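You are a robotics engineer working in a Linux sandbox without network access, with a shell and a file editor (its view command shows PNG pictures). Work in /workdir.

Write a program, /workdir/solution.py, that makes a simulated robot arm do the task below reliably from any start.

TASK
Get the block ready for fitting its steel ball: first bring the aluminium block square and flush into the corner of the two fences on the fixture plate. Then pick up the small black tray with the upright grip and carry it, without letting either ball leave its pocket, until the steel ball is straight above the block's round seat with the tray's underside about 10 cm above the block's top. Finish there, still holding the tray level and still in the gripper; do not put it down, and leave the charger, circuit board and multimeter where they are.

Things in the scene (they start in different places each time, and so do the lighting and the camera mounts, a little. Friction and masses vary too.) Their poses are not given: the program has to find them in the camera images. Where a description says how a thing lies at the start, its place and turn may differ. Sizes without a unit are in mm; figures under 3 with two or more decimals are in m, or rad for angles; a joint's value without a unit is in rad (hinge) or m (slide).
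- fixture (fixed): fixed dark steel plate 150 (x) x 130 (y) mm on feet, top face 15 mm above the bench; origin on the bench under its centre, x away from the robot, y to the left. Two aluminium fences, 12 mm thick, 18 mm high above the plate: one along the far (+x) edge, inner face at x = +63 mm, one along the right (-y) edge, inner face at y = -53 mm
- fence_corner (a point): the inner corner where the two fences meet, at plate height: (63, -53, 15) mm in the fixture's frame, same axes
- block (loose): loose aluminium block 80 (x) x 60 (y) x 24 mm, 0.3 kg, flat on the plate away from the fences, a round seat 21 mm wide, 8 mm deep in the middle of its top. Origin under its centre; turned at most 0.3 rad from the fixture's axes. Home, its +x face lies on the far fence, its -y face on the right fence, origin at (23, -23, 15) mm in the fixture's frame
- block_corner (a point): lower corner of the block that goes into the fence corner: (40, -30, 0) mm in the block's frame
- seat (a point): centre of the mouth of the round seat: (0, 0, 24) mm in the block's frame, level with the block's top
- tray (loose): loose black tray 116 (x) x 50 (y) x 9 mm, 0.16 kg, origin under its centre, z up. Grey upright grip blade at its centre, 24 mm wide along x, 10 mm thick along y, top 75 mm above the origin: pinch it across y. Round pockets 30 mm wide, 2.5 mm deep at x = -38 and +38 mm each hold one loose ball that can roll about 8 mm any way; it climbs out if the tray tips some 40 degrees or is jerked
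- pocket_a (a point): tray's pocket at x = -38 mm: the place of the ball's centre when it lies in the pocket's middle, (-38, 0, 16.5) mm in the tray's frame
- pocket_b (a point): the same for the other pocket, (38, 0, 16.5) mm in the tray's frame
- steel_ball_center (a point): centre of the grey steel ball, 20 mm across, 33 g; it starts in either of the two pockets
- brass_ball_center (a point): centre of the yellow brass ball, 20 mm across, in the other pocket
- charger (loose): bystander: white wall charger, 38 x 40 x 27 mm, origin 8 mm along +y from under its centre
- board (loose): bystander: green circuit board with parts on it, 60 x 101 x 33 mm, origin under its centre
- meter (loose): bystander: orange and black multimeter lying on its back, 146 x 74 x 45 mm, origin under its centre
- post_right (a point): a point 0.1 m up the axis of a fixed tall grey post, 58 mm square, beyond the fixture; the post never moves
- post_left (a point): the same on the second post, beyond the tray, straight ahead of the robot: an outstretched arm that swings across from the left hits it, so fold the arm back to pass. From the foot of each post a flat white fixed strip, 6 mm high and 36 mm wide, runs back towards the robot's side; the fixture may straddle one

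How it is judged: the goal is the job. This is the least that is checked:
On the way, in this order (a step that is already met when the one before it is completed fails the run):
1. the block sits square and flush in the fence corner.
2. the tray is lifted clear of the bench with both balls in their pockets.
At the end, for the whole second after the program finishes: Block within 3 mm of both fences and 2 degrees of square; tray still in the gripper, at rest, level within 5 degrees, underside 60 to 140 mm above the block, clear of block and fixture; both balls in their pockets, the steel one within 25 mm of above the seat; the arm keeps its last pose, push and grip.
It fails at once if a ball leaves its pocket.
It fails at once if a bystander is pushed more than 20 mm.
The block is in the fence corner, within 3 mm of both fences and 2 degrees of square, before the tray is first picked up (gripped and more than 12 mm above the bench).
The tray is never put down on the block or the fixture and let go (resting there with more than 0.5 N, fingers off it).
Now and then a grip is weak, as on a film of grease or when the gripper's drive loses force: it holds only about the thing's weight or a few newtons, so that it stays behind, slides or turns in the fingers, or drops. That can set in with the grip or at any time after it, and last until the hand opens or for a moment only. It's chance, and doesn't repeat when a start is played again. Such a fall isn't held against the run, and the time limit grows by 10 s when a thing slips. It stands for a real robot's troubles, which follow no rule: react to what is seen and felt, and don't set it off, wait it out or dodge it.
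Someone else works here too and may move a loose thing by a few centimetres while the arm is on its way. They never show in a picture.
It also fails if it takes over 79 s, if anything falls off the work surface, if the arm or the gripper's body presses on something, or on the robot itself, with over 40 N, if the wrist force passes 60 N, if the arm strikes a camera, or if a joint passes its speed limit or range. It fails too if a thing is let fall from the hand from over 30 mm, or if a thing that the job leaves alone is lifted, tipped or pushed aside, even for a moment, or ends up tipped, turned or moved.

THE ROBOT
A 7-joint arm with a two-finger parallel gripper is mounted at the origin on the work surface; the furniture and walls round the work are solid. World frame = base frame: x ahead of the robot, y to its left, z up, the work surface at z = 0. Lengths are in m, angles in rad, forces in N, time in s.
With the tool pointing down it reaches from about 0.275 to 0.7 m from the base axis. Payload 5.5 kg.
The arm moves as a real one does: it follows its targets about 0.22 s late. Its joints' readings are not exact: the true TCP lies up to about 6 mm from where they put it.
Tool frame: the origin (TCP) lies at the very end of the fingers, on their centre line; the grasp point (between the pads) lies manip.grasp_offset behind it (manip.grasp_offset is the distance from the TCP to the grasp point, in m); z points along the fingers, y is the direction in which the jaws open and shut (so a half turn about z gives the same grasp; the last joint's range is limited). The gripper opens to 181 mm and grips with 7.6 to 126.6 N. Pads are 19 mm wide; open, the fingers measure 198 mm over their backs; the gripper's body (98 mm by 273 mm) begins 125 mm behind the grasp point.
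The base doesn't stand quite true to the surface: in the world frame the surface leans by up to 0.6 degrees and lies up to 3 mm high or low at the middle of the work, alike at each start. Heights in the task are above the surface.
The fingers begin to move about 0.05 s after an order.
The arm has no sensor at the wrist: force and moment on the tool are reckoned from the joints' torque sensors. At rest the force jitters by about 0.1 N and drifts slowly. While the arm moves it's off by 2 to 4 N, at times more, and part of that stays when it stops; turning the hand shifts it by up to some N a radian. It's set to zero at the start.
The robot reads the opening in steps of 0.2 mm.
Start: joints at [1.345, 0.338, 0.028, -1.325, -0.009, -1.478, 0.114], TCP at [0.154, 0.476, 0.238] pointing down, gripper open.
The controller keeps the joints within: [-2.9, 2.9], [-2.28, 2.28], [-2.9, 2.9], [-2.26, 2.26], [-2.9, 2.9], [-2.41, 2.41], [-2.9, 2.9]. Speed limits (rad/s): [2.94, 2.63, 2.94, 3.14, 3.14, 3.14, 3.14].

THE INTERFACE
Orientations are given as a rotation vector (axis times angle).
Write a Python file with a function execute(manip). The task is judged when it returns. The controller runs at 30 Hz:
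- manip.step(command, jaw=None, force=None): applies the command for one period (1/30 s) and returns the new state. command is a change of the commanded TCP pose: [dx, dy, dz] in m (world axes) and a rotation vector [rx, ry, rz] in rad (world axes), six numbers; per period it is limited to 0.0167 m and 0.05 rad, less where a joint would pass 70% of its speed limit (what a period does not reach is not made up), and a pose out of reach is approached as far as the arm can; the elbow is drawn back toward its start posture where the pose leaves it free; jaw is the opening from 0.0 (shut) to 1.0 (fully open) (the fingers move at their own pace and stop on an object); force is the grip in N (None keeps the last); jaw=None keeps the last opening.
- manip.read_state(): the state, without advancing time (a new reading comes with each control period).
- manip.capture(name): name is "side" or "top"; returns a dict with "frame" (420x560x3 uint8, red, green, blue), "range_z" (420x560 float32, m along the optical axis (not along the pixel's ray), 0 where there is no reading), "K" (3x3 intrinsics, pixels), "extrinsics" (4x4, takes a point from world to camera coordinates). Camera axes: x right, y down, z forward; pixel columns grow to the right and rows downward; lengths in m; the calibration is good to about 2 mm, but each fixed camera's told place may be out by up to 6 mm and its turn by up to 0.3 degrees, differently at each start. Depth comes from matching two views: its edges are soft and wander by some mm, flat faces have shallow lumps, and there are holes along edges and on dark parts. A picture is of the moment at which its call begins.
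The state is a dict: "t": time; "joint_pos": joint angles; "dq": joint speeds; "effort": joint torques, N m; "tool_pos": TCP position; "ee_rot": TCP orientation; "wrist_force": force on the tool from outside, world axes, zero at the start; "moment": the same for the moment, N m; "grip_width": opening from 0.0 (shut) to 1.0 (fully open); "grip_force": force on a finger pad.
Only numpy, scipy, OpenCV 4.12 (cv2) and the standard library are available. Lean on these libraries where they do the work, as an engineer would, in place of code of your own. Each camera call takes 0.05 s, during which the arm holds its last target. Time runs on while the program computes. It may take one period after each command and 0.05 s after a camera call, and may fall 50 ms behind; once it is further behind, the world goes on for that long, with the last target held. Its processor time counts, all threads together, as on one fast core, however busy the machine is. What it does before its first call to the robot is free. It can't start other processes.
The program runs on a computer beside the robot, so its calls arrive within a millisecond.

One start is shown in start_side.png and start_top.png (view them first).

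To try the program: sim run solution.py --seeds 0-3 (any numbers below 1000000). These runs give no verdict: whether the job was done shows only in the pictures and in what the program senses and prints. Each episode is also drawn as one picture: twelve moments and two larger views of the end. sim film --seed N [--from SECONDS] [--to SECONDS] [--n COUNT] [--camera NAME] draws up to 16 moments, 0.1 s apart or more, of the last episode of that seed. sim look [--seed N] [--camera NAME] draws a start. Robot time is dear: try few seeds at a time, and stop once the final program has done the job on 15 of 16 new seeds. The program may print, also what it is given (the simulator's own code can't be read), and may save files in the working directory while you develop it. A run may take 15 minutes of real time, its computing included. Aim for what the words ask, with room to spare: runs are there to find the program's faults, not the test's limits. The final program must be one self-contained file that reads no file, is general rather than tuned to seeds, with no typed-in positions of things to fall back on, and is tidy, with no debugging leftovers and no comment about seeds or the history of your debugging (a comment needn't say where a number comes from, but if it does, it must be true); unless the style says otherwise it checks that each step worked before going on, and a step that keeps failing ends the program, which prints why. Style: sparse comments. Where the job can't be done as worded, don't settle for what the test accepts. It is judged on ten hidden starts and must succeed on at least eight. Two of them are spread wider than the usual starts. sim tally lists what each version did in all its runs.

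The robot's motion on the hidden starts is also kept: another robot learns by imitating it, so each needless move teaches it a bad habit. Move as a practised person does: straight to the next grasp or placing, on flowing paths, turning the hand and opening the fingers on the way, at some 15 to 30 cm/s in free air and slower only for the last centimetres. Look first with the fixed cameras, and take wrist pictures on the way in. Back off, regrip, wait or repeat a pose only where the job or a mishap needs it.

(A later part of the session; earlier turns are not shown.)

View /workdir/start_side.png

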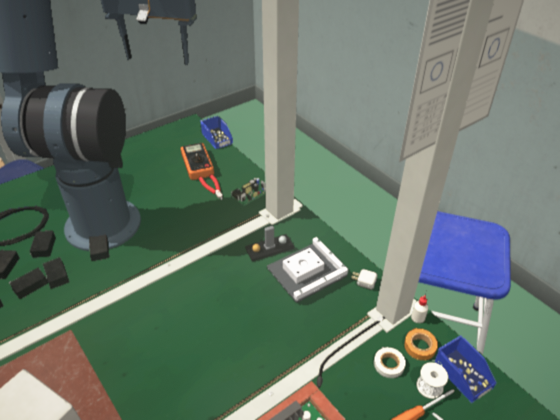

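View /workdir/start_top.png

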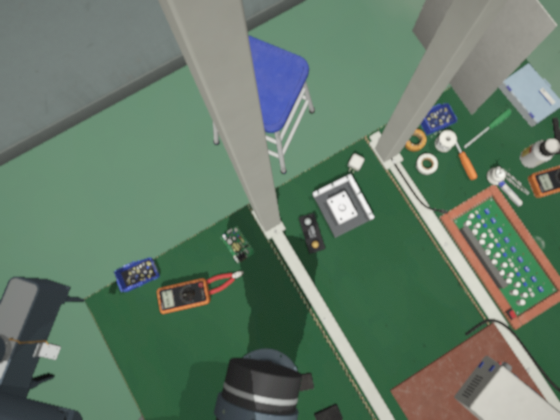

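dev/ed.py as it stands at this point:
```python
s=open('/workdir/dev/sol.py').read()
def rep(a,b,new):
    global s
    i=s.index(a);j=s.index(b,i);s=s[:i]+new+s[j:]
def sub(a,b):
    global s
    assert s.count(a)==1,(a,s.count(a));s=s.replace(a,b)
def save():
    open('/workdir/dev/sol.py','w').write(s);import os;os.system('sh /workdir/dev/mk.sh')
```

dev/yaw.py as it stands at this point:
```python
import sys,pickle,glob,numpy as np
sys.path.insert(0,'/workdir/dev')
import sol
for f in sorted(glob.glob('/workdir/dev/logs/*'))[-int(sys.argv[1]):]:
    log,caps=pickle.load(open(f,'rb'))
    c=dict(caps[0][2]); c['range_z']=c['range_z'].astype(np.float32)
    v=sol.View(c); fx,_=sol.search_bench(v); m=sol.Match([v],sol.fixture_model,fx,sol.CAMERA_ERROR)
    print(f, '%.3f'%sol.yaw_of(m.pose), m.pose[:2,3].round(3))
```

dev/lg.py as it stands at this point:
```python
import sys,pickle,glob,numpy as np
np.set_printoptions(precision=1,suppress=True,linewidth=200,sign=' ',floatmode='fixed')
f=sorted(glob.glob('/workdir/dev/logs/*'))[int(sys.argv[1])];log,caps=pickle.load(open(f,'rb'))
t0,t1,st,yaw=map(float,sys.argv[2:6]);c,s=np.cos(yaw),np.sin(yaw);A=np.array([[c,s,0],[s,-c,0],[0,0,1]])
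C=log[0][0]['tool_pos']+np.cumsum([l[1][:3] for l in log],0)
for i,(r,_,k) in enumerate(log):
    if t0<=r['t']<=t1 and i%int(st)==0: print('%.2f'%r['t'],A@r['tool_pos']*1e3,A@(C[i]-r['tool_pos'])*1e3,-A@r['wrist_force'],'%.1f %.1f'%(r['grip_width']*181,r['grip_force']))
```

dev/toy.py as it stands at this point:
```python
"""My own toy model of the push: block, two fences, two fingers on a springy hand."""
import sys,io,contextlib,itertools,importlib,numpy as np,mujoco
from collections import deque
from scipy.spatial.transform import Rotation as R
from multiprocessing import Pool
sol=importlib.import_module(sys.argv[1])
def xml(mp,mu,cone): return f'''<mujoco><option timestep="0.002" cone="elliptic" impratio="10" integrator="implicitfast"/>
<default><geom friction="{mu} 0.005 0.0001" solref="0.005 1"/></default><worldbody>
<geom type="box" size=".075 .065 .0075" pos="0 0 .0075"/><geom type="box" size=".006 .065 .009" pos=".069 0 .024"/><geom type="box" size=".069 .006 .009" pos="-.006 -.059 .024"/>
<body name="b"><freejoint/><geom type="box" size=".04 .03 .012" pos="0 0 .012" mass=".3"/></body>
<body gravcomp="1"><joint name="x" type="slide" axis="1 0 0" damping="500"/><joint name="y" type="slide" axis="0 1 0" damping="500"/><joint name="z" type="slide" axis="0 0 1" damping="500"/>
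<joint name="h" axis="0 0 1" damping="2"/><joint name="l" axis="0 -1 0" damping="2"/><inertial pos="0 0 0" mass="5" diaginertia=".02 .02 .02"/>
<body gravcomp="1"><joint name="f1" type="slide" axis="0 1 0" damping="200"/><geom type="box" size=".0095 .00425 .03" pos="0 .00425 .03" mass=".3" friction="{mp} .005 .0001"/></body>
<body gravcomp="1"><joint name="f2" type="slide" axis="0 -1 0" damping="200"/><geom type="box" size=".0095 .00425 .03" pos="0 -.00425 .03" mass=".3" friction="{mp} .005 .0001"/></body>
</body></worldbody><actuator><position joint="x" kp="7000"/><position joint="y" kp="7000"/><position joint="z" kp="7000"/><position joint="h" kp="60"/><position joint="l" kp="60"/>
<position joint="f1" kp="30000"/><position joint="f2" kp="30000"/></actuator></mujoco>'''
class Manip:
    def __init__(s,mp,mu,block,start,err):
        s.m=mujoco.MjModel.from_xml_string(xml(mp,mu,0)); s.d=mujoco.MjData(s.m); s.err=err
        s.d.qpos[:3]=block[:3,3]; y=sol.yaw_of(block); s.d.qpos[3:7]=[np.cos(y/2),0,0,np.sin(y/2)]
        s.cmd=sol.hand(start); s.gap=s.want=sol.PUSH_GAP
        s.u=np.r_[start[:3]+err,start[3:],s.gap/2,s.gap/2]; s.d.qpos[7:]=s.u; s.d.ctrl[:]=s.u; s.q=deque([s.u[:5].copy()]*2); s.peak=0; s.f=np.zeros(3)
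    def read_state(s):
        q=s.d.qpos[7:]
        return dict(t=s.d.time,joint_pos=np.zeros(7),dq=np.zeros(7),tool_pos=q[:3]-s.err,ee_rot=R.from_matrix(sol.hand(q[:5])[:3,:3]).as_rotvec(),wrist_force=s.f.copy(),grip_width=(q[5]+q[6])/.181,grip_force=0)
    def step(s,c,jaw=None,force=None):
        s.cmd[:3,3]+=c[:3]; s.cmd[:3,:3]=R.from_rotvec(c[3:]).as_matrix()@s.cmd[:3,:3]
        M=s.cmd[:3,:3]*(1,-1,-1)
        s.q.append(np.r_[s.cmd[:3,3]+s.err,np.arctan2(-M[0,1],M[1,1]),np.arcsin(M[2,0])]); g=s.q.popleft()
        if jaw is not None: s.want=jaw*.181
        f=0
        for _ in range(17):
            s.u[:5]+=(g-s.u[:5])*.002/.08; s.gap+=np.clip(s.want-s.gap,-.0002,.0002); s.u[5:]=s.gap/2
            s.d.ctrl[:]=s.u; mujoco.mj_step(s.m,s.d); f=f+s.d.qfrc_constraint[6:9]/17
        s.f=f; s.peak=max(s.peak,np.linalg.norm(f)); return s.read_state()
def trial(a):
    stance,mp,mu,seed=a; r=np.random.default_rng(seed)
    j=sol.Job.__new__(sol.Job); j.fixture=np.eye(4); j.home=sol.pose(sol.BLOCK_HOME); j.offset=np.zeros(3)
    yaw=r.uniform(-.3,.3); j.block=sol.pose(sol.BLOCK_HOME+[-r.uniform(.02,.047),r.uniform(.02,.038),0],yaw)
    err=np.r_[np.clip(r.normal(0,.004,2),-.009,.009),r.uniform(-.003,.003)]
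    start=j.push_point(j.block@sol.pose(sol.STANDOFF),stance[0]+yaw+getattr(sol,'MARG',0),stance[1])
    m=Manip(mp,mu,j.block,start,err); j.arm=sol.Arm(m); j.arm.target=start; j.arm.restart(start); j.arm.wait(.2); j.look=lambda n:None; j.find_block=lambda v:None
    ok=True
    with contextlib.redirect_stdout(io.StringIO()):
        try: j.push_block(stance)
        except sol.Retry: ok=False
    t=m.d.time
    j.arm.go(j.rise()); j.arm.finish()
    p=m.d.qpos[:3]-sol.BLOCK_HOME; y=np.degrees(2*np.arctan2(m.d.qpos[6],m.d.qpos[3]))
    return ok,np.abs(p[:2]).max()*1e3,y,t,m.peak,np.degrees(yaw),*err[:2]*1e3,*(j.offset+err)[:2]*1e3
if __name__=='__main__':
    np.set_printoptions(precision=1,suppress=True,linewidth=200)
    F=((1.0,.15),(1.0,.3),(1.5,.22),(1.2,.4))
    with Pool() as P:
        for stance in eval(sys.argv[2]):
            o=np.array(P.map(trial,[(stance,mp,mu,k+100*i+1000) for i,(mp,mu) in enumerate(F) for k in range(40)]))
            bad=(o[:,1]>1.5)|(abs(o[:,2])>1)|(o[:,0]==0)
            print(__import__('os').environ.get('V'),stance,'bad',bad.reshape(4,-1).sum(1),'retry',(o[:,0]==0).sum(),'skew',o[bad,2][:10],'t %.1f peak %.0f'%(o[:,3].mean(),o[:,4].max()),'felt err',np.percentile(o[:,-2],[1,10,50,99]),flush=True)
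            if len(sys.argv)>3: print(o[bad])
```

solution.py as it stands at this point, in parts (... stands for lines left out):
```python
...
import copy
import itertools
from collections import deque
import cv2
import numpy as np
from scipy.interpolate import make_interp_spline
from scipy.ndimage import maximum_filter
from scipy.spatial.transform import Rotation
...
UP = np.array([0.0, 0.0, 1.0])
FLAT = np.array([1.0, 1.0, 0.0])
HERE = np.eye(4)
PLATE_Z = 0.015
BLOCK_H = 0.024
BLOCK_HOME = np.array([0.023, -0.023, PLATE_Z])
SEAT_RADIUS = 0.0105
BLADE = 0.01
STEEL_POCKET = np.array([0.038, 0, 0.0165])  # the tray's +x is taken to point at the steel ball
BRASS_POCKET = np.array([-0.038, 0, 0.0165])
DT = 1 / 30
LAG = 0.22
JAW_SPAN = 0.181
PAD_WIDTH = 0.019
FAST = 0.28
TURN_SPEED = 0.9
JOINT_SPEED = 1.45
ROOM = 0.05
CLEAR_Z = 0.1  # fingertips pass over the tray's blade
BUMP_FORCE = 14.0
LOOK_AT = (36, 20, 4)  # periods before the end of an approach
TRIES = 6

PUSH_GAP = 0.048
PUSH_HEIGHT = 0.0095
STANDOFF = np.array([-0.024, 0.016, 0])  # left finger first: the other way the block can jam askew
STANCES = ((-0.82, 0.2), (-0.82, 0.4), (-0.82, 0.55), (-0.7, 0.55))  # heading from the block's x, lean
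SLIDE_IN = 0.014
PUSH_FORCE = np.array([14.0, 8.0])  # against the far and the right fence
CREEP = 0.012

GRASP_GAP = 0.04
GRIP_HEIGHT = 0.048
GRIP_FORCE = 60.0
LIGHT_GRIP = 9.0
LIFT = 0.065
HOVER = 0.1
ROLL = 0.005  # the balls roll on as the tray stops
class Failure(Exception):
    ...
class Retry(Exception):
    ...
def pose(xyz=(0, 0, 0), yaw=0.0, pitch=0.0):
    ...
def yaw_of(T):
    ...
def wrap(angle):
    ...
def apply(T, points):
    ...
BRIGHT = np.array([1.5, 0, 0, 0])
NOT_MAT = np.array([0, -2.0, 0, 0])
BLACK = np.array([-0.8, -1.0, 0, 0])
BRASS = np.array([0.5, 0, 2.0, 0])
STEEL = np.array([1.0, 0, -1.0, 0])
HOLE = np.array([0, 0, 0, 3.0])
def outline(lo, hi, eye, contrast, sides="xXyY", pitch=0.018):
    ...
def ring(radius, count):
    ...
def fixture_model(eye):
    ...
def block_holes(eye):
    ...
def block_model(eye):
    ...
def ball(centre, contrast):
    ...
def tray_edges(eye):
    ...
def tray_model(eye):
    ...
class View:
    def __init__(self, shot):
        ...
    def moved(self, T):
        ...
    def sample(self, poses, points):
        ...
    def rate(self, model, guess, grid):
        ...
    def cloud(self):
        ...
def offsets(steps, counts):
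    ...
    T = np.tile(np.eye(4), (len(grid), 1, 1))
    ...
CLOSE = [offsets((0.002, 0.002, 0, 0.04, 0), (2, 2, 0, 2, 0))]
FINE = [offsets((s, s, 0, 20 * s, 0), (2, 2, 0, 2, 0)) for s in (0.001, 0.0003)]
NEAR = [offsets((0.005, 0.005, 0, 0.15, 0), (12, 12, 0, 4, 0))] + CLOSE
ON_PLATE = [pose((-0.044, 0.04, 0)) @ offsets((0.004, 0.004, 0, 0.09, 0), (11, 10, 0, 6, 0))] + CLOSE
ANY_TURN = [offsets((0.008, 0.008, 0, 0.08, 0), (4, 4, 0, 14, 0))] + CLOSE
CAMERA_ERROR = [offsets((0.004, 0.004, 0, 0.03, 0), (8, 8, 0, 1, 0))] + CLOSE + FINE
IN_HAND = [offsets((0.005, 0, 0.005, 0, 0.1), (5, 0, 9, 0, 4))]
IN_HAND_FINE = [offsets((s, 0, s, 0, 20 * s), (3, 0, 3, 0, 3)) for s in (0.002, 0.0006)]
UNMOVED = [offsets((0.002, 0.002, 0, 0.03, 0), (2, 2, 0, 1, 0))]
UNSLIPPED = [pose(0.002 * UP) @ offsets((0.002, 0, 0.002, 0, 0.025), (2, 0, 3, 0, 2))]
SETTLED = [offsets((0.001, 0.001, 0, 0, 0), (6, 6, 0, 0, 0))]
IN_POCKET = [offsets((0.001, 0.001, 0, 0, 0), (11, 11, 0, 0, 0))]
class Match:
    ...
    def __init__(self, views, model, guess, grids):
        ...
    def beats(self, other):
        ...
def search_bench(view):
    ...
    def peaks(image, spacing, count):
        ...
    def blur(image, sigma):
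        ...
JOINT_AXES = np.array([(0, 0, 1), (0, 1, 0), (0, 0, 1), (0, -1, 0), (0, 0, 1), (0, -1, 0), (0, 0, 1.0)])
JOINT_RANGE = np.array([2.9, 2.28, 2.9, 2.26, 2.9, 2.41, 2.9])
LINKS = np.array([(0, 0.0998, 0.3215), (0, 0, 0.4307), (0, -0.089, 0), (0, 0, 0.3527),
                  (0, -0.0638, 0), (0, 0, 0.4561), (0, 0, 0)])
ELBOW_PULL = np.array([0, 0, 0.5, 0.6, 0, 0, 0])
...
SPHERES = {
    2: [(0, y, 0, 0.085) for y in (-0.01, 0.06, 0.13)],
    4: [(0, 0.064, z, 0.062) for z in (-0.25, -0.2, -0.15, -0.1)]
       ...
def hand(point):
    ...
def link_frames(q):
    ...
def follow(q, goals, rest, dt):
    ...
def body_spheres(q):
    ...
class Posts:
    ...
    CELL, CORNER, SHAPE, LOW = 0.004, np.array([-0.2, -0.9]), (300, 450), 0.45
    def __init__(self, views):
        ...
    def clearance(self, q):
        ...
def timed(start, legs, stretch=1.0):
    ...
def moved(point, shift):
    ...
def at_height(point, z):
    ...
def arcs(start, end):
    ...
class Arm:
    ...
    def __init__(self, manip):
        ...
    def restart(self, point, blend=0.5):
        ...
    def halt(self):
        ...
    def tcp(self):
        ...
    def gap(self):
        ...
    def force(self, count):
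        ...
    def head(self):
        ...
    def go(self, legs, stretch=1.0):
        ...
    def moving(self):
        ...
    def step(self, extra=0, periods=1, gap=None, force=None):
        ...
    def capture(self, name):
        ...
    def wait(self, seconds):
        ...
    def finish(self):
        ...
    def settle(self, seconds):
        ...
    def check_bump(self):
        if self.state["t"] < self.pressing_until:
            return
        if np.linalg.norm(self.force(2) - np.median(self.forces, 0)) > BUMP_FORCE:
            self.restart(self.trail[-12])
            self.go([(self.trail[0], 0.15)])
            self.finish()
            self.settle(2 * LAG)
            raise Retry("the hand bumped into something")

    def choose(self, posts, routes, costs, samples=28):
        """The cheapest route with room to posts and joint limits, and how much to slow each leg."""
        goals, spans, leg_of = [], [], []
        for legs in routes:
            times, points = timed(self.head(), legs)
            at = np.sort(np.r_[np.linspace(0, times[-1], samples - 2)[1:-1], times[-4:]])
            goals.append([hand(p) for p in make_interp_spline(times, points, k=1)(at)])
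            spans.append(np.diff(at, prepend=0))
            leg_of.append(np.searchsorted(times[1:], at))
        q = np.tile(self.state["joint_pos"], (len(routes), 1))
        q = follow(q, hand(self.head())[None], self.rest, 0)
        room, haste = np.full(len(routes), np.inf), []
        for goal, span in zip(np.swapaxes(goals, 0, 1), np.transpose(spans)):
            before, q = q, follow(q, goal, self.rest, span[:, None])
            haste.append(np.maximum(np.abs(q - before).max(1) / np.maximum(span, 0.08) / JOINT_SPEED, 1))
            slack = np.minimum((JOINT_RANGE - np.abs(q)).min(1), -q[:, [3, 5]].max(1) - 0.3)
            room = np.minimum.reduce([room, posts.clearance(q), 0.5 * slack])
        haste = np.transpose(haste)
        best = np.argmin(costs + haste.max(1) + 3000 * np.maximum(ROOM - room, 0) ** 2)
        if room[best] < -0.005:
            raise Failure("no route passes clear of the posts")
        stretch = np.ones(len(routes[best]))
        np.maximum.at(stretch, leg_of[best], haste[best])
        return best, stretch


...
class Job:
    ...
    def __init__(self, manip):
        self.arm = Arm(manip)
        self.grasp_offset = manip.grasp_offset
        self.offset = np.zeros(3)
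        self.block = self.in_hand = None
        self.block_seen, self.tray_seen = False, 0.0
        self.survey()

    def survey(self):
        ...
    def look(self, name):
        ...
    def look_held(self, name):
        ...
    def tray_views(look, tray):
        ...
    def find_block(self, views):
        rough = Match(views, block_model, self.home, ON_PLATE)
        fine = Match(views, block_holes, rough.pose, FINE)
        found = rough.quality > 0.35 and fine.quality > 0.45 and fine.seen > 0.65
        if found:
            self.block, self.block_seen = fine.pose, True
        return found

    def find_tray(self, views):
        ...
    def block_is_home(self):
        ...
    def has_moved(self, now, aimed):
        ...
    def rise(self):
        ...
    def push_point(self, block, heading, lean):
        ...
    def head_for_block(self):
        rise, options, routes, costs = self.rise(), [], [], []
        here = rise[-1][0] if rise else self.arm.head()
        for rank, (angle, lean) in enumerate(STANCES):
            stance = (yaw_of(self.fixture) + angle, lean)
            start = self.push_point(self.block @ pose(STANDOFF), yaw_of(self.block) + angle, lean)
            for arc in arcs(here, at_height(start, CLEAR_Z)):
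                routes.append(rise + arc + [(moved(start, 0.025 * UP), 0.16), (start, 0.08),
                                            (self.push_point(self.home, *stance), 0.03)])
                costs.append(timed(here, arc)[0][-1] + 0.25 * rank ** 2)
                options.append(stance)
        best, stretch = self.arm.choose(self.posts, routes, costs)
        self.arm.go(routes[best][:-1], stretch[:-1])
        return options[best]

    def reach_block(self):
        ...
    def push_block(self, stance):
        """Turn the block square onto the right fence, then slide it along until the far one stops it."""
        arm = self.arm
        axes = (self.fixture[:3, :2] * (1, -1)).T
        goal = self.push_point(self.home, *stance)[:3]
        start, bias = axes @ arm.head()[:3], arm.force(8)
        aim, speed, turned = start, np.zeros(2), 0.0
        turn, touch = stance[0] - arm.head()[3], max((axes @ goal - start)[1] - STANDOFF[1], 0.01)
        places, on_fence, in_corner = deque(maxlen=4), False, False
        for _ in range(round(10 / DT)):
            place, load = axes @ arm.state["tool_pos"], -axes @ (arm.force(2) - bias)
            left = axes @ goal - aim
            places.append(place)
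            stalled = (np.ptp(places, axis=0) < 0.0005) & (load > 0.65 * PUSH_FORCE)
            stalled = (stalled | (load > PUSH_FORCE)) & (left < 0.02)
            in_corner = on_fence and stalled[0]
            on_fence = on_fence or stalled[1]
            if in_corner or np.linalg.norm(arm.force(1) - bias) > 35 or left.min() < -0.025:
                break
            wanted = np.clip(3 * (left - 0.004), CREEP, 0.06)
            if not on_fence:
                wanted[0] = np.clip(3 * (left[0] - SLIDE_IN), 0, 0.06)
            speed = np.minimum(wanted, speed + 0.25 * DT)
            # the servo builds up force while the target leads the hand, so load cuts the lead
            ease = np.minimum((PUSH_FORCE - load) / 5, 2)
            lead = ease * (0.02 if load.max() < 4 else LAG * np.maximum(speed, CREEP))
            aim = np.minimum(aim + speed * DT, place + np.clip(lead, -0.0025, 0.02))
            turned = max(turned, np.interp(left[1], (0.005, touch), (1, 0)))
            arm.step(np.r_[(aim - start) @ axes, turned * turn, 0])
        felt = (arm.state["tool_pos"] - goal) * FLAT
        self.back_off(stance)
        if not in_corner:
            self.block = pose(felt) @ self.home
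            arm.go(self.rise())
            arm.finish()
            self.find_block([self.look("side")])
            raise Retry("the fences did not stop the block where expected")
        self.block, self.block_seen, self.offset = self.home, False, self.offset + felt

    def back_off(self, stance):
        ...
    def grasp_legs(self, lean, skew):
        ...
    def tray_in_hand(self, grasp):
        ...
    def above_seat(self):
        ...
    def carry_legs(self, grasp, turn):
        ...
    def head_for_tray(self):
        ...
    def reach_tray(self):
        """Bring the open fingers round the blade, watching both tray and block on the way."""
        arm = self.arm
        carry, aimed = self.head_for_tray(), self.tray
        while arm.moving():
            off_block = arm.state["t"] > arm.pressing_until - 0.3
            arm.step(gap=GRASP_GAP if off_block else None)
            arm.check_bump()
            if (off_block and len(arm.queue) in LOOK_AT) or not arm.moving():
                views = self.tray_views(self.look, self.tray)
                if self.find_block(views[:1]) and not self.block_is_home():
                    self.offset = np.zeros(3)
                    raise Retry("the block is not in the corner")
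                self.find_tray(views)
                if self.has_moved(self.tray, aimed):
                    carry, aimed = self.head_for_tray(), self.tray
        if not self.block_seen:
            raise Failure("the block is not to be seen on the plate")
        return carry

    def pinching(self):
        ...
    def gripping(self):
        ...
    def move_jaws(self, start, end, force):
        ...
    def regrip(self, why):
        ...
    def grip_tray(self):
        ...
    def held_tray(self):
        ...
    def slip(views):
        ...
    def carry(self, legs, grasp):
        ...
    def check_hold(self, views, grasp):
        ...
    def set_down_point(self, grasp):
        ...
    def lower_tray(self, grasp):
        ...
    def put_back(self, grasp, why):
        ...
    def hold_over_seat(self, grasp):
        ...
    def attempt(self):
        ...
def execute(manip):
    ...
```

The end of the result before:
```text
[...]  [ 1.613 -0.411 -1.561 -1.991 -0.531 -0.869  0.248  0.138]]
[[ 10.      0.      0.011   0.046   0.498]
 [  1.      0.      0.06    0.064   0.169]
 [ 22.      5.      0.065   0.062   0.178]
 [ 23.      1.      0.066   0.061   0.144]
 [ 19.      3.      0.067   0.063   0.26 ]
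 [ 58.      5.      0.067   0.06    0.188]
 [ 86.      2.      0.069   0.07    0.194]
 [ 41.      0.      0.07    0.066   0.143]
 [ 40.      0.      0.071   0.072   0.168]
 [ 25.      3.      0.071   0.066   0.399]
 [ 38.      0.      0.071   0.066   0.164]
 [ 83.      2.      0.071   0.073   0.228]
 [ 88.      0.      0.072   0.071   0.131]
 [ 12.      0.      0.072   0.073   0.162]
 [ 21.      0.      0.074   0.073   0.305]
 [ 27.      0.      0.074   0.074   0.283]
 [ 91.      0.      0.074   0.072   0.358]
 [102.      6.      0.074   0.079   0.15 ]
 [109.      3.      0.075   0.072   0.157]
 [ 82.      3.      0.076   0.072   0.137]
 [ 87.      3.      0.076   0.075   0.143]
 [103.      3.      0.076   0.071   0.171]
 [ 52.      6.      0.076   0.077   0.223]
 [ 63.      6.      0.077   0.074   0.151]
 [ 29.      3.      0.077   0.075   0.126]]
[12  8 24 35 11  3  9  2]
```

```bash
cd /workdir/dev; export OMP_NUM_THREADS=1 OPENBLAS_NUM_THREADS=1; python3 - <<'E'
from ed import *
sub("""            slack = np.minimum((JOINT_RANGE - np.abs(q)).min(1), -q[:, [3, 5]].max(1) - 0.3)
""","""            singular = np.minimum(-q[:, [3, 5]].max(1), np.hypot(q[:, 1], np.abs(q[:, 2]) - np.pi / 2) - 0.25)
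            slack = np.minimum((JOINT_RANGE - np.abs(q)).min(1), singular - 0.3)
""")
sub("STANCES = ((-0.82, 0.2), (-0.82, 0.4), (-0.82, 0.55), (-0.7, 0.55))  # heading from the block's x, lean\n",
    "# the hand's heading on the block and its lean, best first; the later ones make room for the posts\nSTANCES = ((-0.82, 0.2), (-0.82, 0.35), (-0.68, 0.3), (-0.68, 0.42), (-0.55, 0.35))\n")
sub("0.25 * rank ** 2","0.2 * rank ** 2")
sub("fine.quality > 0.45 and","fine.quality > 0.5 and")
sub("with room to posts and joint limits, and how much to slow each leg.","clear of posts, limits and singularities, and how much to slow each leg.")
save()
E
python3 fake.py > f.txt; awk '{print $(NF-5),$(NF-4)}' f.txt| sort | uniq -c; sort -k5,5n f.txt | head -7; echo; sort -k7,7nr f.txt | head -3; echo; sort -k16,16n f.txt | head -5; grep -v push f.txt
python3 - <<'E'
s=open('toy.py').read()
s=s.replace("    err=np.r_[np.clip","""    if 'AGAIN' in __import__('os').environ:
        yaw=r.uniform(.03,.15)*r.choice([1,1,-1]); c,s_=np.cos(yaw),abs(np.sin(yaw)); j.block=sol.pose(sol.BLOCK_HOME+[.04-.04*c-.03*s_-.0002,.03*c+.04*s_-.03+.0002,0],yaw)
    err=np.r_[np.clip""")
open('toy.py','w').write(s)
E
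AGAIN=1 python3 toy.py sol "sol.STANCES[::2]"
```

```text
      1 -0.55 0.35
      7 -0.68 0.30
     84 -0.82 0.20
     12 -0.82 0.35
22 T 6.5 cl  34 v 0.46 lim 0.22 q6 -0.61 | T 3.0 cl  54 v 0.47 lim 0.39 q6 -0.69 | T 2.5 cl  49 v 0.17 lim 0.39 q6 -0.90 push -0.68 0.30 lean 0.76 turn -0.35
13 T 7.0 cl  36 v 0.36 lim 0.28 q6 -0.51 | T 2.9 cl  50 v 0.47 lim 0.34 q6 -0.62 | T 2.1 cl  50 v 0.17 lim 0.37 q6 -0.78 push -0.68 0.30 lean 0.76 turn 0.00
55 T 6.5 cl  38 v 0.45 lim 0.26 q6 -0.67 | T 2.7 cl  31 v 0.47 lim 0.30 q6 -0.67 | T 2.6 cl  41 v 0.17 lim 0.30 q6 -0.83 push -0.68 0.30 lean 0.52 turn -0.35
59 T 6.4 cl  38 v 0.43 lim 0.22 q6 -0.60 | T 2.7 cl  42 v 0.33 lim 0.33 q6 -0.67 | T 2.1 cl  44 v 0.19 lim 0.33 q6 -0.76 push -0.82 0.20 lean 0.25 turn 0.00
60 T 6.6 cl  39 v 0.40 lim 0.33 q6 -0.75 | T 2.3 cl  62 v 0.15 lim 0.43 q6 -0.75 | T 2.4 cl  76 v 0.21 lim 0.43 q6 -0.76 push -0.82 0.35 lean 0.25 turn 0.00
47 T 6.4 cl  40 v 0.42 lim 0.22 q6 -0.40 | T 2.6 cl  42 v 0.44 lim 0.36 q6 -0.50 | T 2.2 cl  56 v 0.16 lim 0.36 q6 -0.75 push -0.82 0.35 lean 0.52 turn 0.00
0 T 6.9 cl  41 v 0.44 lim 0.23 q6 -0.74 | T 2.7 cl  48 v 0.33 lim 0.55 q6 -0.82 | T 2.5 cl  48 v 0.19 lim 0.55 q6 -0.85 push -0.82 0.20 lean 0.40 turn 0.00

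1 T 6.6 cl  54 v 0.50 lim 0.16 q6 -0.65 | T 3.1 cl  45 v 0.47 lim 0.29 q6 -0.64 | T 2.8 cl  45 v 0.15 lim 0.35 q6 -0.80 push -0.82 0.20 lean 0.76 turn 0.00
106 T 6.4 cl  58 v 0.50 lim 0.18 q6 -0.57 | T 2.5 cl  59 v 0.32 lim 0.26 q6 -0.65 | T 2.8 cl  64 v 0.22 lim 0.26 q6 -0.69 push -0.82 0.35 lean 0.40 turn 0.00
19 T 6.8 cl  49 v 0.50 lim 0.23 q6 -0.65 | T 2.8 cl  47 v 0.22 lim 0.37 q6 -0.65 | T 2.6 cl  47 v 0.09 lim 0.83 q6 -0.99 push -0.82 0.20 lean 0.25 turn 0.00

107 T 6.7 cl  43 v 0.46 lim 0.26 q6 -0.85 | T 2.6 cl  21 v 0.47 lim 0.11 q6 -0.52 | T 2.8 cl  21 v 0.18 lim 0.11 q6 -0.52 push -0.82 0.20 lean 0.64 turn 0.00
78 T 6.2 cl  56 v 0.41 lim 0.24 q6 -0.64 | T 3.2 cl  24 v 0.48 lim 0.06 q6 -0.57 | T 2.6 cl  24 v 0.15 lim 0.07 q6 -0.80 push -0.82 0.20 lean 0.88 turn 0.00
41 T 6.6 cl  63 v 0.47 lim 0.20 q6 -0.71 | T 2.4 cl  27 v 0.43 lim 0.13 q6 -0.44 | T 2.3 cl  27 v 0.14 lim 0.14 q6 -0.45 push -0.82 0.20 lean 0.52 turn 0.00
98 T 6.6 cl  48 v 0.43 lim 0.22 q6 -0.46 | T 3.3 cl  29 v 0.47 lim 0.16 q6 -0.54 | T 2.4 cl  37 v 0.14 lim 0.18 q6 -0.85 push -0.68 0.30 lean 0.88 turn 0.00
40 T 6.5 cl  54 v 0.44 lim 0.18 q6 -0.63 | T 2.5 cl  30 v 0.49 lim 0.10 q6 -0.41 | T 2.3 cl  27 v 0.16 lim 0.11 q6 -0.41 push -0.82 0.20 lean 0.52 turn 0.00
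None (-0.82, 0.2) bad [0 0 0 1] retry 0 skew [2.5] t 2.4 peak 20 felt err [-17.1 -13.9  -8.4   0.5]
None (-0.68, 0.3) bad [0 0 0 1] retry 0 skew [3.8] t 2.5 peak 20 felt err [-16.2 -13.1  -7.6   0.4]
None (-0.55, 0.35) bad [0 0 0 1] retry 0 skew [2.9] t 2.6 peak 20 felt err [-15.  -12.7  -7.    0.2]
```

```bash
cd /workdir/dev; export OMP_NUM_THREADS=1 OPENBLAS_NUM_THREADS=1; python3 - <<'E'
from ed import *
sub("""        self.block, self.block_seen, self.offset = self.home, False, self.offset + felt
""","""        # a push can end short of the true place but never beyond it, so the farthest one counts
        self.farthest = np.maximum(self.farthest, axes @ (self.offset + felt))
        self.block, self.block_seen, self.offset = self.home, False, self.farthest @ axes
""")
sub("""        self.offset = np.zeros(3)
        self.block = self.in_hand""","""        self.offset, self.farthest = np.zeros(3), np.full(2, -0.006)
        self.block = self.in_hand""")
sub("""                    self.offset = np.zeros(3)
                    raise Retry""","""                    raise Retry""")
save()
E
sed -i 's/j.offset=np.zeros(3)/j.offset=np.zeros(3); j.farthest=np.full(2,-.006)/' toy.py; python3 toy.py sol "sol.STANCES[:1]"
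cd ..; awk 'length>110{print FILENAME": "FNR": "length}' solution.py; unset OMP_NUM_THREADS OPENBLAS_NUM_THREADS; sim run dev/run.py --seeds 201,205,13,89 | grep -v " [TH] q"
```

```text
None (-0.82, 0.2) bad [0 0 0 0] retry 0 skew [] t 3.6 peak 20 felt err [-9.8 -0.5  0.3  2.6]
seed 201: ran (16.58 s, 0.22 s of it while the program computed)
  peaks (forces smoothed over 0.04 s; joint_speed as a share of its limit): {'wrist_N': 21.73, 'joint_speed': 0.4}
  printed:
    0.05 B q 0.48 0.66 seen 2.00 moved 0.0 [-34.8  32.8] 4.0
    shifts [0.0026 0.0011] [ 0.5091 -0.3831] [ 0.533  -0.1195]
    choose 12 0.052 1.0
    2.98 B q 0.67 0.93 seen 1.00 moved 0.4 [-34.5  33.2] 4.0
    3.57 B q 0.67 0.93 seen 1.00 moved 0.0 [-34.5  33.2] 4.0
    4.18 B q 0.65 0.91 seen 1.00 moved 0.0 [-34.5  33.2] 4.0
    7.83 felt [-0.0025  0.0047] [10.1167 12.8006] True
    choose 21 0.042 1.0
    9.07 B q 0.59 0.92 seen 1.00 moved 0.7 [0.7 0. ] 0.3
    9.65 B q 0.60 0.93 seen 1.00 moved 0.0 [0.7 0. ] 0.3
    10.27 B q 0.60 0.93 seen 1.00 moved 0.0 [0.7 0. ] 0.3
    10.90 B q 0.60 0.93 seen 1.00 moved 0.0 [0.7 0. ] 0.3
    grip [3. 3. 0.] 0.35799776017665863 1.0
    holes 0.92 1.00 balls 0.71 1.17 0.85 1.00 miss [ 0.0021 -0.0005 -0.    ] 0.13968211790615478
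    Done: block seen 0.7 mm and 0.3 degrees from home, steel ball 2.1 mm from above the seat.
    /workdir/dev/logs/221862272.pkl
seed 205: ran (26.57 s, 0.4 s of it while the program computed)
  peaks (forces smoothed over 0.04 s; joint_speed as a share of its limit): {'wrist_N': 25.55, 'joint_speed': 0.38}
  printed:
    0.05 B q 0.64 0.69 seen 2.00 moved 0.0 [-35.3  21.2] -14.0
    shifts [-0.0002  0.0005] [ 0.5138 -0.3857] [ 0.4633 -0.22  ]
    choose 11 0.052 1.0
    3.01 B q 0.87 0.96 seen 1.00 moved 0.7 [-35.2  21.9] -14.0
    3.59 B q 0.85 0.97 seen 1.00 moved 0.0 [-35.2  21.9] -14.0
    4.21 B q 0.87 0.96 seen 1.00 moved 0.0 [-35.2  21.9] -14.0
    8.62 felt [0.0077 0.0025] [15.5112 14.9953] True
    choose 0 0.07 1.0
    9.61 B q 0.66 0.96 seen 1.00 moved 1.2 [ 1.  -0.7] 0.0
    10.24 B q 0.69 0.96 seen 1.00 moved 0.0 [ 1.  -0.7] 0.0
    10.86 B q 0.68 0.96 seen 1.00 moved 0.0 [ 1.  -0.7] 0.0
    11.44 B q 0.68 0.96 seen 1.00 moved 0.0 [ 1.  -0.7] 0.0
    grip [ 3. -1.  0.] 0.586121654510498 0.5681818181818182
    14.14 put back the grip on the tray gave way 0.009889742313647424 14.483238905668259
    Trying again: the grip on the tray gave way
    choose 0 0.067 1.0
    18.54 B q 0.68 0.96 seen 1.00 moved 0.0 [ 1.  -0.7] 0.0
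    grip [-1. -2.  0.] 0.5471430558424729 0.5909090909090909
    19.38 weak 0.009889742313647424 26.306507885456085
    19.49 put back the grip on the tray gave way 0.009889742313647424 25.01657545566559
    Trying again: the grip on the tray gave way
    choose 0 0.065 1.0
    21.49 B q 0.68 0.96 seen 1.00 moved 0.0 [ 1.  -0.7] 0.0
    grip [-1. -2.  0.] 0.5341573423809475 0.6136363636363636
    holes 0.93 1.00 balls 0.76 0.50 0.96 1.00 miss [ 0.0012 -0.0031 -0.    ] 0.14002630624078566
    Done: block seen 1.2 mm and 0.0 degrees from home, steel ball 3.3 mm from above the seat.
    /workdir/dev/logs/221894670.pkl
seed 13: ran (16.54 s, 0.21 s of it while the program computed)
  peaks (forces smoothed over 0.04 s; joint_speed as a share of its limit): {'wrist_N': 21.28, 'joint_speed': 0.46}
  printed:
    0.05 B q 0.57 0.65 seen 2.00 moved 0.0 [-45.4  37.1] -17.4
    shifts [-0.0031  0.0003] [ 0.5393 -0.2926] [ 0.5469 -0.1501]
    choose 24 0.026 1.0
    2.71 B q 0.69 0.90 seen 1.00 moved 0.3 [-45.1  37. ] -17.4
    3.29 B q 0.69 0.90 seen 1.00 moved 0.0 [-45.1  37. ] -17.4
    3.91 B q 0.68 0.88 seen 1.00 moved 0.0 [-45.1  37. ] -17.4
    8.12 felt [ 0.0054 -0.0009] [ 9.5192 -1.1573] True
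    choose 15 0.046 1.57
    9.82 B q 0.61 0.86 seen 1.00 moved 0.8 [ 0.7 -0.3] 0.3
    10.41 B q 0.60 0.86 seen 1.00 moved 0.0 [ 0.7 -0.3] 0.3
    11.03 B q 0.61 0.86 seen 1.00 moved 0.0 [ 0.7 -0.3] 0.3
    11.66 B q 0.63 0.89 seen 1.00 moved 0.0 [ 0.7 -0.3] 0.3
    grip [-1.  0.  0.] 0.369090835595953 1.3181818181818183
    holes 0.89 1.00 balls 0.48 0.33 0.76 1.50 miss [ 0.0013 -0.0061 -0.    ] 0.139560211541854
    Done: block seen 0.8 mm and 0.3 degrees from home, steel ball 6.2 mm from above the seat.
    /workdir/dev/logs/221862257.pkl
seed 89: ran (14.58 s, 0.1 s of it while the program computed)
  peaks (forces smoothed over 0.04 s; joint_speed as a share of its limit): {'wrist_N': 17.12, 'joint_speed': 0.42}
  printed:
    0.05 B q 0.55 0.61 seen 2.00 moved 0.0 [-32.   36.3] 5.5
    shifts [0.0023 0.0019] [ 0.5492 -0.2474] [ 0.3729 -0.2513]
    choose 37 0.042 1.0
    2.50 B q 0.69 0.87 seen 1.00 moved 0.3 [-31.7  36.3] 5.2
    3.08 B q 0.69 0.87 seen 1.00 moved 0.0 [-31.7  36.3] 5.2
    3.70 B q 0.69 0.86 seen 1.00 moved 0.0 [-31.7  36.3] 5.2
    6.78 felt [-0.0024  0.0007] [10.2427 11.8948] True
    choose 1 0.041 1.01
    8.02 B q 0.64 0.89 seen 1.00 moved 0.7 [0.7 0. ] -0.0
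    8.63 B q 0.65 0.89 seen 1.00 moved 0.0 [0.7 0. ] -0.0
    9.22 B q 0.65 0.89 seen 1.00 moved 0.0 [0.7 0. ] -0.0
    grip [ 1. -1.  0.] 0.4913471317291259 0.5681818181818182
    holes 0.84 1.00 balls 0.75 1.00 0.89 1.00 miss [-0.0025 -0.0087 -0.    ] 0.13995623220097847
    Done: block seen 0.7 mm and 0.0 degrees from home, steel ball 9.1 mm from above the seat.
    /workdir/dev/logs/221852088.pkl
seed 13 drawn, picture: /workdir/pics/film_41_13.png
seed 89 drawn, picture: /workdir/pics/film_41_89.png
seed 201 drawn, picture: /workdir/pics/film_41_201.png
seed 205 drawn, picture: /workdir/pics/film_41_205.png
4 run
```

```bash
cd /workdir; python3 dev/yaw.py 4; python3 dev/lg.py -1 12.2 15 2 0.4 | cut -c1-100; echo; python3 dev/lg.py -1 18.4 22.8 2 0.4
```

```bash
cd /workdir; python3 dev/lg.py -3 3.9 8.6 3 0.422
```

```text
/workdir/dev/logs/221852088.pkl 0.336 [ 0.547 -0.249]
/workdir/dev/logs/221862257.pkl 0.426 [ 0.542 -0.293]
/workdir/dev/logs/221862272.pkl 0.384 [ 0.507 -0.384]
/workdir/dev/logs/221894670.pkl 0.394 [ 0.514 -0.386]
12.21 [ 351.5  385.1   36.8] [ 0.1  0.4  0.1] [ 1.2 -1.0  1.9] 9.6 60.0
12.28 [ 351.7  385.5   36.9] [-0.1  0.0  0.2] [ 1.6 -0.3  1.8] 9.6 60.0
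12.34 [ 352.0  385.8   37.1] [-0.4 -0.2  0.8] [ 2.3 -0.8  2.5] 9.6 60.0
12.41 [ 352.2  386.1   37.3] [-0.6 -0.6  2.2] [ 1.9  0.0  3.1] 9.6 60.0
12.47 [ 352.1  386.0   37.7] [-0.5 -0.5  4.6] [ 1.8 -0.9  3.4] 9.6 60.0
12.54 [ 351.8  385.5   38.2] [-0.2  0.1  8.1] [ 0.8 -1.2  3.5] 9.6 60.0
12.61 [ 351.3  384.8   38.8] [  0.3   0.7  12.5] [ 0.5 -1.6  3.7] 9.6 60.0
12.68 [ 350.9  384.0   40.1] [  0.7   1.6  17.0] [ 0.5 -0.6  2.9] 9.6 60.0
12.79 [ 351.3  383.4   47.5] [  0.3   2.1  19.3] [ 2.3 -1.1  1.9] 9.6 60.0
12.86 [ 352.4  383.9   54.3] [-0.8  1.7 19.2] [ 0.7 -0.6  2.4] 9.6 60.0
12.93 [ 353.3  384.4   61.0] [-1.7  1.4 19.1] [ 0.3 -1.5  2.3] 9.6 60.0
12.99 [ 353.1  384.7   67.2] [-1.7  2.1 19.3] [ 0.9 -1.4  3.1] 9.6 60.0
13.06 [ 352.8  385.0   73.4] [-1.8  3.9 19.2] [ 1.8  0.2  1.7] 9.6 60.0
13.12 [ 352.5  385.7   79.7] [-2.2  7.1 18.7] [ 1.6 -1.0  1.8] 9.6 60.0
13.24 [ 352.8  387.9   90.7] [-4.0 14.1 15.4] [ 1.0 -0.1  2.1] 9.6 60.0
13.31 [ 353.3  391.3   96.8] [-5.8 18.9 13.8] [ 0.8  0.6  0.4] 9.6 60.0
13.38 [ 352.5  396.1  102.2] [-6.7 23.6 12.8] [ 1.0  0.5  1.5] 9.6 60.0
13.44 [ 350.8  402.6  108.2] [-6.7 27.3 10.9] [ 1.2  1.5  0.7] 9.6 60.0
13.51 [ 348.7  411.1  114.0] [-6.3 29.1  9.1] [ 0.6  0.5  2.5] 9.6 60.0
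13.57 [ 345.9  420.8  118.9] [-5.3 29.9  8.2] [ 2.2  0.9  1.4] 9.6 60.0
13.69 [ 341.5  438.4  126.2] [-3.6 27.9  7.1] [ 3.5 -0.5  1.8] 9.6 60.0
13.76 [ 340.0  449.0  130.2] [-3.8 27.7  7.1] [ 0.8 -1.0  0.3] 9.6 60.0
13.82 [ 338.4  458.2  133.5] [-4.0 29.0  7.9] [ 2.5 -1.1  1.2] 9.6 60.0
13.89 [ 336.4  467.1  137.1] [-3.8 30.5  8.4] [ 1.7  0.2  2.8] 9.6 60.0
13.96 [ 334.7  476.8  141.1] [-3.8 31.2  8.4] [ 2.7 -1.0  1.8] 9.6 60.0
14.03 [ 333.0  487.0  145.3] [-3.9 31.5  8.3] [ 1.7 -0.1  2.2] 9.6 60.0
14.14 [ 329.8  505.2  152.6] [-3.3 28.9  7.0] [ 1.5 -0.6  0.9] 9.9 14.5
14.31 [ 325.5  530.6  162.2] [-1.5 18.2  3.2] [ 0.1 -0.3  1.2] 9.6 60.0
14.38 [ 324.3  538.6  164.6] [-1.8 18.7  4.0] [ 1.3 -2.9  1.0] 9.6 60.0
14.44 [ 322.7  543.9  166.6] [-1.2 19.7  4.5] [ 2.0 -0.6  0.7] 9.6 60.0
14.51 [ 321.3  550.1  169.6] [-0.4 16.9  2.8] [ 2.9 -0.8  1.0] 9.6 60.0
14.57 [ 320.5  557.0  172.7] [ 0.4 10.0 -0.2] [ 2.4 -2.3  1.9] 9.6 60.0
14.64 [ 319.9  562.7  174.6] [ 1.6  1.0 -3.5] [ 1.1 -1.0  0.4] 9.6 60.0
14.71 [ 319.8  565.7  174.6] [ 2.7 -8.1 -6.0] [ 2.5 -1.8 -0.3] 9.6 60.0
14.78 [ 320.6  565.6  173.7] [  3.4 -16.4  -8.3] [ 2.5 -2.1  1.7] 9.6 60.0
14.84 [ 320.4  563.8  172.1] [  5.1 -24.2 -10.5] [ 4.3 -3.1 -2.0] 9.6 60.0
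14.91 [ 320.8  559.1  167.7] [  6.5 -29.5 -10.0] [ 2.8 -3.6 -0.0] 9.6 60.0
14.97 [ 322.3  550.9  163.4] [  6.7 -31.6  -9.9] [ 2.3 -1.2  1.4] 9.6 60.0

18.44 [ 352.0  385.8   36.4] [ 0.6  1.6  0.4] [ 1.1 -1.2  0.5] 40.0 0.0
18.51 [ 352.5  386.3   36.7] [ 0.2  1.3  0.2] [ 1.5 -1.8 -0.3] 40.0 0.0
18.62 [ 353.0  386.7   37.0] [-0.3  0.9 -0.1] [ 1.5 -2.0 -0.7] 40.0 0.0
18.69 [ 353.1  386.9   37.1] [-0.5  0.7 -0.2] [ 1.8 -2.5 -0.3] 37.9 0.0
18.76 [ 353.2  386.9   37.1] [-0.6  0.7 -0.3] [ 1.8 -2.4 -0.6] 34.0 0.0
18.82 [ 353.2  387.0   37.2] [-0.6  0.6 -0.3] [ 1.8 -2.3 -0.8] 29.9 0.0
18.89 [ 353.2  387.1   37.3] [-0.5  0.5 -0.4] [ 1.9 -2.7 -0.9] 25.3 0.0
18.96 [ 353.1  387.3   37.3] [-0.4  0.4 -0.4] [ 1.7 -2.8 -0.9] 21.0 0.0
19.02 [ 353.0  387.3   37.3] [-0.3  0.3 -0.4] [ 1.8 -2.6 -1.1] 16.6 0.0
19.09 [ 352.9  387.3   37.3] [-0.3  0.3 -0.4] [ 1.6 -1.7 -2.0] 12.1 0.4
19.16 [ 352.8  387.3   37.3] [-0.2  0.3 -0.4] [ 1.4 -2.6 -1.3] 9.6 60.0
19.27 [ 352.8  387.5   37.3] [-0.1  0.1 -0.4] [ 1.3 -1.8 -1.6] 9.6 60.0
19.34 [ 352.7  387.5   37.3] [-0.1  0.1 -0.3] [ 1.1 -1.8 -1.5] 9.9 30.9
19.41 [ 352.7  387.6   37.3] [-0.0 -0.0  0.6] [ 1.5 -1.6 -1.0] 9.9 25.3
19.62 [ 352.2  387.3   37.6] [ 0.4  0.3  1.0] [ 1.3 -2.5  1.8] 9.9 9.0
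19.69 [ 352.2  387.2   37.7] [ 0.4  0.4  0.8] [ 1.0 -2.6  1.6] 9.9 9.0
19.76 [ 352.2  387.2   37.8] [ 0.4  0.4  0.2] [ 0.8 -2.6  2.1] 9.9 9.0
19.82 [ 352.2  387.2   37.8] [ 0.4  0.4 -0.6] [ 1.3 -2.7  1.9] 9.9 9.0
19.89 [ 352.5  387.0   37.8] [ 0.2  0.6 -1.4] [ 0.6 -2.4  1.4] 9.9 9.0
19.96 [ 352.6  386.9   37.9] [ 0.1  0.7 -1.8] [ 0.6 -2.3  1.4] 9.9 9.0
20.02 [ 352.7  386.9   37.9] [-0.0  0.8 -2.0] [ 0.4 -2.0  1.4] 9.9 9.0
20.09 [ 352.8  386.8   37.9] [-0.1  0.8 -2.0] [ 0.3 -1.9  1.7] 9.9 9.0
20.16 [ 353.0  386.9   37.9] [-0.3  0.7 -2.1] [ 0.2 -1.6  1.4] 9.9 9.0
20.23 [ 353.4  387.6   38.0] [-0.7 -0.0 -2.2] [ 0.0 -2.2  0.7] 9.9 9.0
20.29 [ 353.5  387.9   37.8] [-0.8 -0.3 -1.9] [ 0.5 -1.2  1.1] 9.9 9.0
20.36 [ 353.5  388.0   37.5] [-0.9 -0.4 -1.6] [ 0.7 -1.3 -2.3] 10.6 0.0
20.43 [ 353.5  388.0   37.2] [-0.8 -0.4 -1.3] [ 0.8 -1.4 -2.8] 13.7 0.0
20.49 [ 353.4  388.0   37.0] [-0.8 -0.4 -1.1] [ 0.8 -1.4 -2.6] 17.6 0.0
20.56 [ 353.4  388.0   36.9] [-0.8 -0.4 -1.0] [ 0.7 -1.6 -2.7] 22.0 0.0
20.62 [ 353.4  388.0   36.8] [-0.7 -0.4 -1.0] [ 0.9 -1.2 -2.7] 26.1 0.0
20.69 [ 353.4  388.0   36.8] [-0.7 -0.4 -0.9] [ 0.9 -1.3 -2.6] 30.4 0.0
20.76 [ 353.3  388.0   36.7] [-0.7 -0.4 -0.9] [ 0.9 -1.4 -2.6] 34.7 0.0
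20.82 [ 353.3  387.9   36.7] [-0.7 -0.3 -0.8] [ 1.0 -1.7 -2.3] 38.4 0.0
20.99 [ 353.2  387.9   36.6] [-0.6 -0.2 -0.7] [ 0.9 -1.3 -2.0] 40.0 0.0
21.06 [ 353.2  387.8   36.6] [-0.5 -0.1 -0.7] [ 0.9 -1.4 -2.2] 40.0 0.0
21.12 [ 353.2  387.8   36.6] [-0.4  0.2 -0.5] [ 1.1 -1.4 -2.4] 40.0 0.0
21.19 [ 353.2  387.8   36.5] [-0.3  0.8 -0.3] [ 0.8 -1.4 -2.2] 40.0 0.0
21.26 [ 353.1  387.7   36.5] [ 0.0  1.5 -0.0] [ 0.9 -1.6 -2.2] 40.0 0.0
21.32 [ 352.9  387.8   36.5] [ 0.3  2.0  0.2] [ 1.2 -1.2 -2.2] 40.0 0.0
21.39 [ 352.8  388.1   36.4] [ 0.5  2.0  0.4] [ 0.2 -1.3 -1.6] 40.0 0.0
21.46 [ 352.6  388.2   36.4] [ 0.7  2.0  0.5] [ 0.7 -0.9 -1.0] 40.0 0.0
21.57 [ 352.4  388.3   36.3] [ 0.9  1.9  0.5] [ 1.0 -0.5 -0.7] 40.0 0.0
21.64 [ 352.4  388.3   36.3] [ 0.9  1.8  0.6] [ 0.5 -0.7 -0.8] 37.9 0.0
21.71 [ 352.4  388.3   36.3] [ 0.9  1.8  0.6] [ 0.4 -0.9 -1.1] 34.0 0.0
21.77 [ 352.4  388.4   36.3] [ 0.9  1.8  0.6] [ 0.6 -0.9 -0.9] 29.9 0.0
21.84 [ 352.4  388.4   36.3] [ 1.0  1.8  0.6] [ 1.0 -0.3 -0.3] 25.3 0.0
21.91 [ 352.8  388.9   36.6] [ 0.6  1.2  0.2] [ 1.0 -1.5 -1.4] 21.0 0.0
21.98 [ 353.2  389.5   37.0] [ 0.2  0.7 -0.1] [ 0.7 -1.6 -1.7] 16.6 0.0
22.04 [ 353.3  389.7   37.1] [ 0.0  0.5 -0.2] [ 0.4 -1.7 -0.8] 12.1 0.0
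22.11 [ 353.4  389.7   37.1] [-0.0  0.5 -0.3] [ 0.4 -2.4  0.2] 9.6 60.0
22.23 [ 353.4  389.7   37.1] [-0.0  0.4 -0.2] [ 0.5 -2.0  0.3] 9.6 60.0
22.29 [ 353.4  389.8   37.1] [-0.1  0.4 -0.2] [ 0.3 -2.1  1.2] 9.6 60.0
22.36 [ 353.4  389.9   37.2] [-0.1  0.3  0.3] [ 0.4 -2.0  1.6] 9.6 60.0
22.43 [ 353.5  389.9   37.2] [-0.1  0.2  1.4] [ 0.4 -2.2  1.6] 9.6 60.0
22.49 [ 353.6  390.1   37.3] [-0.3  0.1  3.4] [ 0.6 -1.9  1.7] 9.6 60.0
22.56 [ 353.9  390.5   37.6] [-0.5 -0.3  6.4] [ 0.3 -1.1  2.0] 9.6 60.0
22.62 [ 354.2  390.9   38.0] [-0.9 -0.7 10.4] [-0.4 -1.0  1.9] 9.6 60.0
22.69 [ 353.9  389.6   38.9] [-0.5  0.6 14.9] [ 0.7 -1.2  2.3] 9.6 60.0
22.76 [ 354.0  388.5   41.6] [-0.6  1.7 21.5] [ 0.9 -1.3  2.4] 9.6 60.0
```

```text
3.99 [ 305.0  425.4   78.6] [  1.1   0.2 -31.4] [-6.6  0.0 -1.1] 48.0 0.0
4.09 [ 305.5  426.1   64.9] [  1.4   0.3 -26.9] [-5.4  1.2  0.6] 48.0 0.0
4.19 [ 305.9  427.3   54.6] [  4.3   2.5 -23.6] [-5.0  3.0 -0.9] 48.0 0.0
4.29 [ 307.9  428.5   44.9] [  8.0   6.9 -18.4] [-5.8  1.1 -1.0] 48.0 0.0
4.39 [ 310.5  429.7   35.3] [ 11.4  11.6 -10.6] [-8.0  1.1 -1.4] 48.0 0.0
4.49 [ 312.3  430.1   26.5] [15.7 17.2 -2.1] [-4.8  3.0 -0.1] 48.0 0.0
4.59 [ 319.0  437.7   24.4] [ 14.6  15.6   0.1] [-5.4  3.1  0.7] 48.0 0.0
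4.69 [ 327.1  447.0   25.0] [10.7 12.3 -0.5] [-5.6  1.7 -0.4] 48.0 0.1
4.79 [ 333.2  452.9   24.8] [ 7.7 12.3 -0.3] [-4.6  2.0 -0.1] 48.0 0.4
4.89 [ 337.3  458.7   24.2] [  5.9  12.5   0.3] [-6.1  2.8 -1.1] 48.0 0.4
4.99 [ 340.3  464.6   23.6] [  4.5  11.7   0.9] [-4.8  3.0 -1.3] 48.0 0.4
5.09 [ 342.6  470.3   23.2] [ 3.4  9.6  1.3] [-5.0  1.7 -2.1] 48.0 0.4
5.19 [ 344.4  475.3   22.9] [ 2.5  7.3  1.6] [-5.0  3.0 -1.3] 48.0 0.4
5.29 [ 345.5  479.2   22.7] [ 2.0  5.4  1.8] [-4.2  3.3 -2.1] 48.0 0.4
5.39 [ 346.1  481.7   22.6] [ 1.9  4.3  1.9] [-4.2  3.5 -1.3] 48.0 0.4
5.49 [ 346.8  483.5   22.6] [ 1.6  3.7  1.9] [-4.4  3.0 -0.5] 48.0 0.4
5.59 [ 347.5  484.9   23.0] [ 1.1  3.5  1.5] [-4.7  2.1 -0.0] 48.0 0.3
5.69 [ 348.2  486.3   23.8] [ 0.5  3.3  0.7] [-5.2  2.5  0.6] 48.0 0.3
5.79 [ 348.8  487.7   24.5] [ 0.1  3.0 -0.0] [-5.7  3.1  0.3] 48.0 0.3
5.89 [ 349.2  489.1   24.8] [-0.2  2.9 -0.3] [-5.0  4.1 -0.0] 48.0 0.3
5.99 [ 349.3  490.5   25.2] [-0.2  2.7 -0.7] [-4.6  4.7 -0.2] 48.0 0.3
6.09 [ 349.5  491.9   25.6] [-0.4  2.5 -1.1] [-5.0  4.5  0.1] 48.0 0.3
6.19 [ 349.7  492.8   26.0] [-0.6  1.6 -1.5] [-5.4  7.9  0.4] 48.0 1.5
6.29 [ 350.0  493.3   26.1] [-0.5 -0.1 -1.6] [-5.8 11.0 -0.5] 48.0 3.3
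6.39 [ 350.2  493.4   25.9] [ 1.5 -0.9 -1.4] [-4.5 10.7 -1.5] 48.0 3.5
6.49 [ 350.4  493.4   25.8] [ 3.4 -0.5 -1.3] [-4.3 10.2 -2.6] 48.0 3.5
6.59 [ 350.5  493.4   25.7] [ 4.7 -0.2 -1.2] [-4.1 10.0 -3.6] 48.0 3.6
6.69 [ 351.0  493.5   25.7] [ 5.0  0.1 -1.2] [-3.3 10.9 -2.2] 48.0 3.9
6.79 [ 352.3  493.8   26.1] [ 4.8 -1.5 -1.6] [-1.8 13.2  1.6] 48.0 5.1
6.89 [ 353.3  493.7   26.2] [ 5.0 -1.4 -1.7] [-1.8  9.2  1.6] 48.0 4.2
6.99 [ 354.2  493.6   26.3] [ 4.9 -0.0 -1.8] [-2.8  5.5  1.3] 48.0 1.9
7.09 [ 356.0  493.7   26.8] [ 4.3  1.0 -2.3] [-4.0  7.5  1.6] 48.0 3.1
7.19 [ 358.1  494.0   26.6] [ 3.4  0.1 -2.1] [-3.4 11.7  1.4] 48.0 5.5
7.29 [ 359.4  494.0   26.0] [ 3.3 -1.7 -1.5] [-2.6 12.9 -0.7] 48.0 6.1
7.39 [ 360.3  493.8   26.0] [ 3.6 -0.8 -1.5] [-3.8  5.8 -0.8] 48.0 3.6
7.49 [ 361.1  493.5   26.1] [ 4.0  0.6 -1.6] [-4.7  2.5  1.0] 48.0 2.0
7.59 [ 363.1  493.7   26.3] [ 3.2  1.6 -1.8] [-3.9  6.4  1.5] 48.0 3.5
7.69 [ 365.0  494.0   25.7] [ 2.5 -0.1 -1.2] [-0.6 15.9 -8.4] 48.0 7.5
7.79 [ 366.5  494.1   25.4] [ 2.2 -2.5 -0.9] [ -1.0  16.6 -12.9] 48.2 8.7
7.89 [ 367.6  493.6   25.5] [ 2.3 -1.7 -1.0] [-3.7  3.3 -3.8] 48.0 2.9
7.99 [ 368.4  493.0   25.6] [ 2.7  0.1 -1.1] [-0.5  1.3 -0.6] 48.0 2.3
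8.09 [ 368.6  492.9   25.6] [ 3.7  1.4 -1.1] [ 3.1  0.7 -1.1] 48.0 3.6
8.19 [ 369.1  493.1   25.3] [-2.8 -2.2  0.2] [ 7.6  5.7 -5.6] 49.0 5.5
8.29 [ 370.9  492.6   25.2] [-5.6 -2.4  0.7] [-5.5  2.5 -0.9] 59.6 0.0
8.39 [ 371.9  492.8   25.5] [-9.2 -4.7  2.5] [-6.7  1.4 -0.5] 61.8 0.0
8.49 [ 369.0  490.3   25.7] [-9.4 -4.8  9.7] [-6.0  1.7  0.2] 62.0 0.0
8.59 [ 366.2  488.3   28.9] [-8.7 -4.5 20.6] [-5.0  1.7  1.3] 62.0 0.0
```

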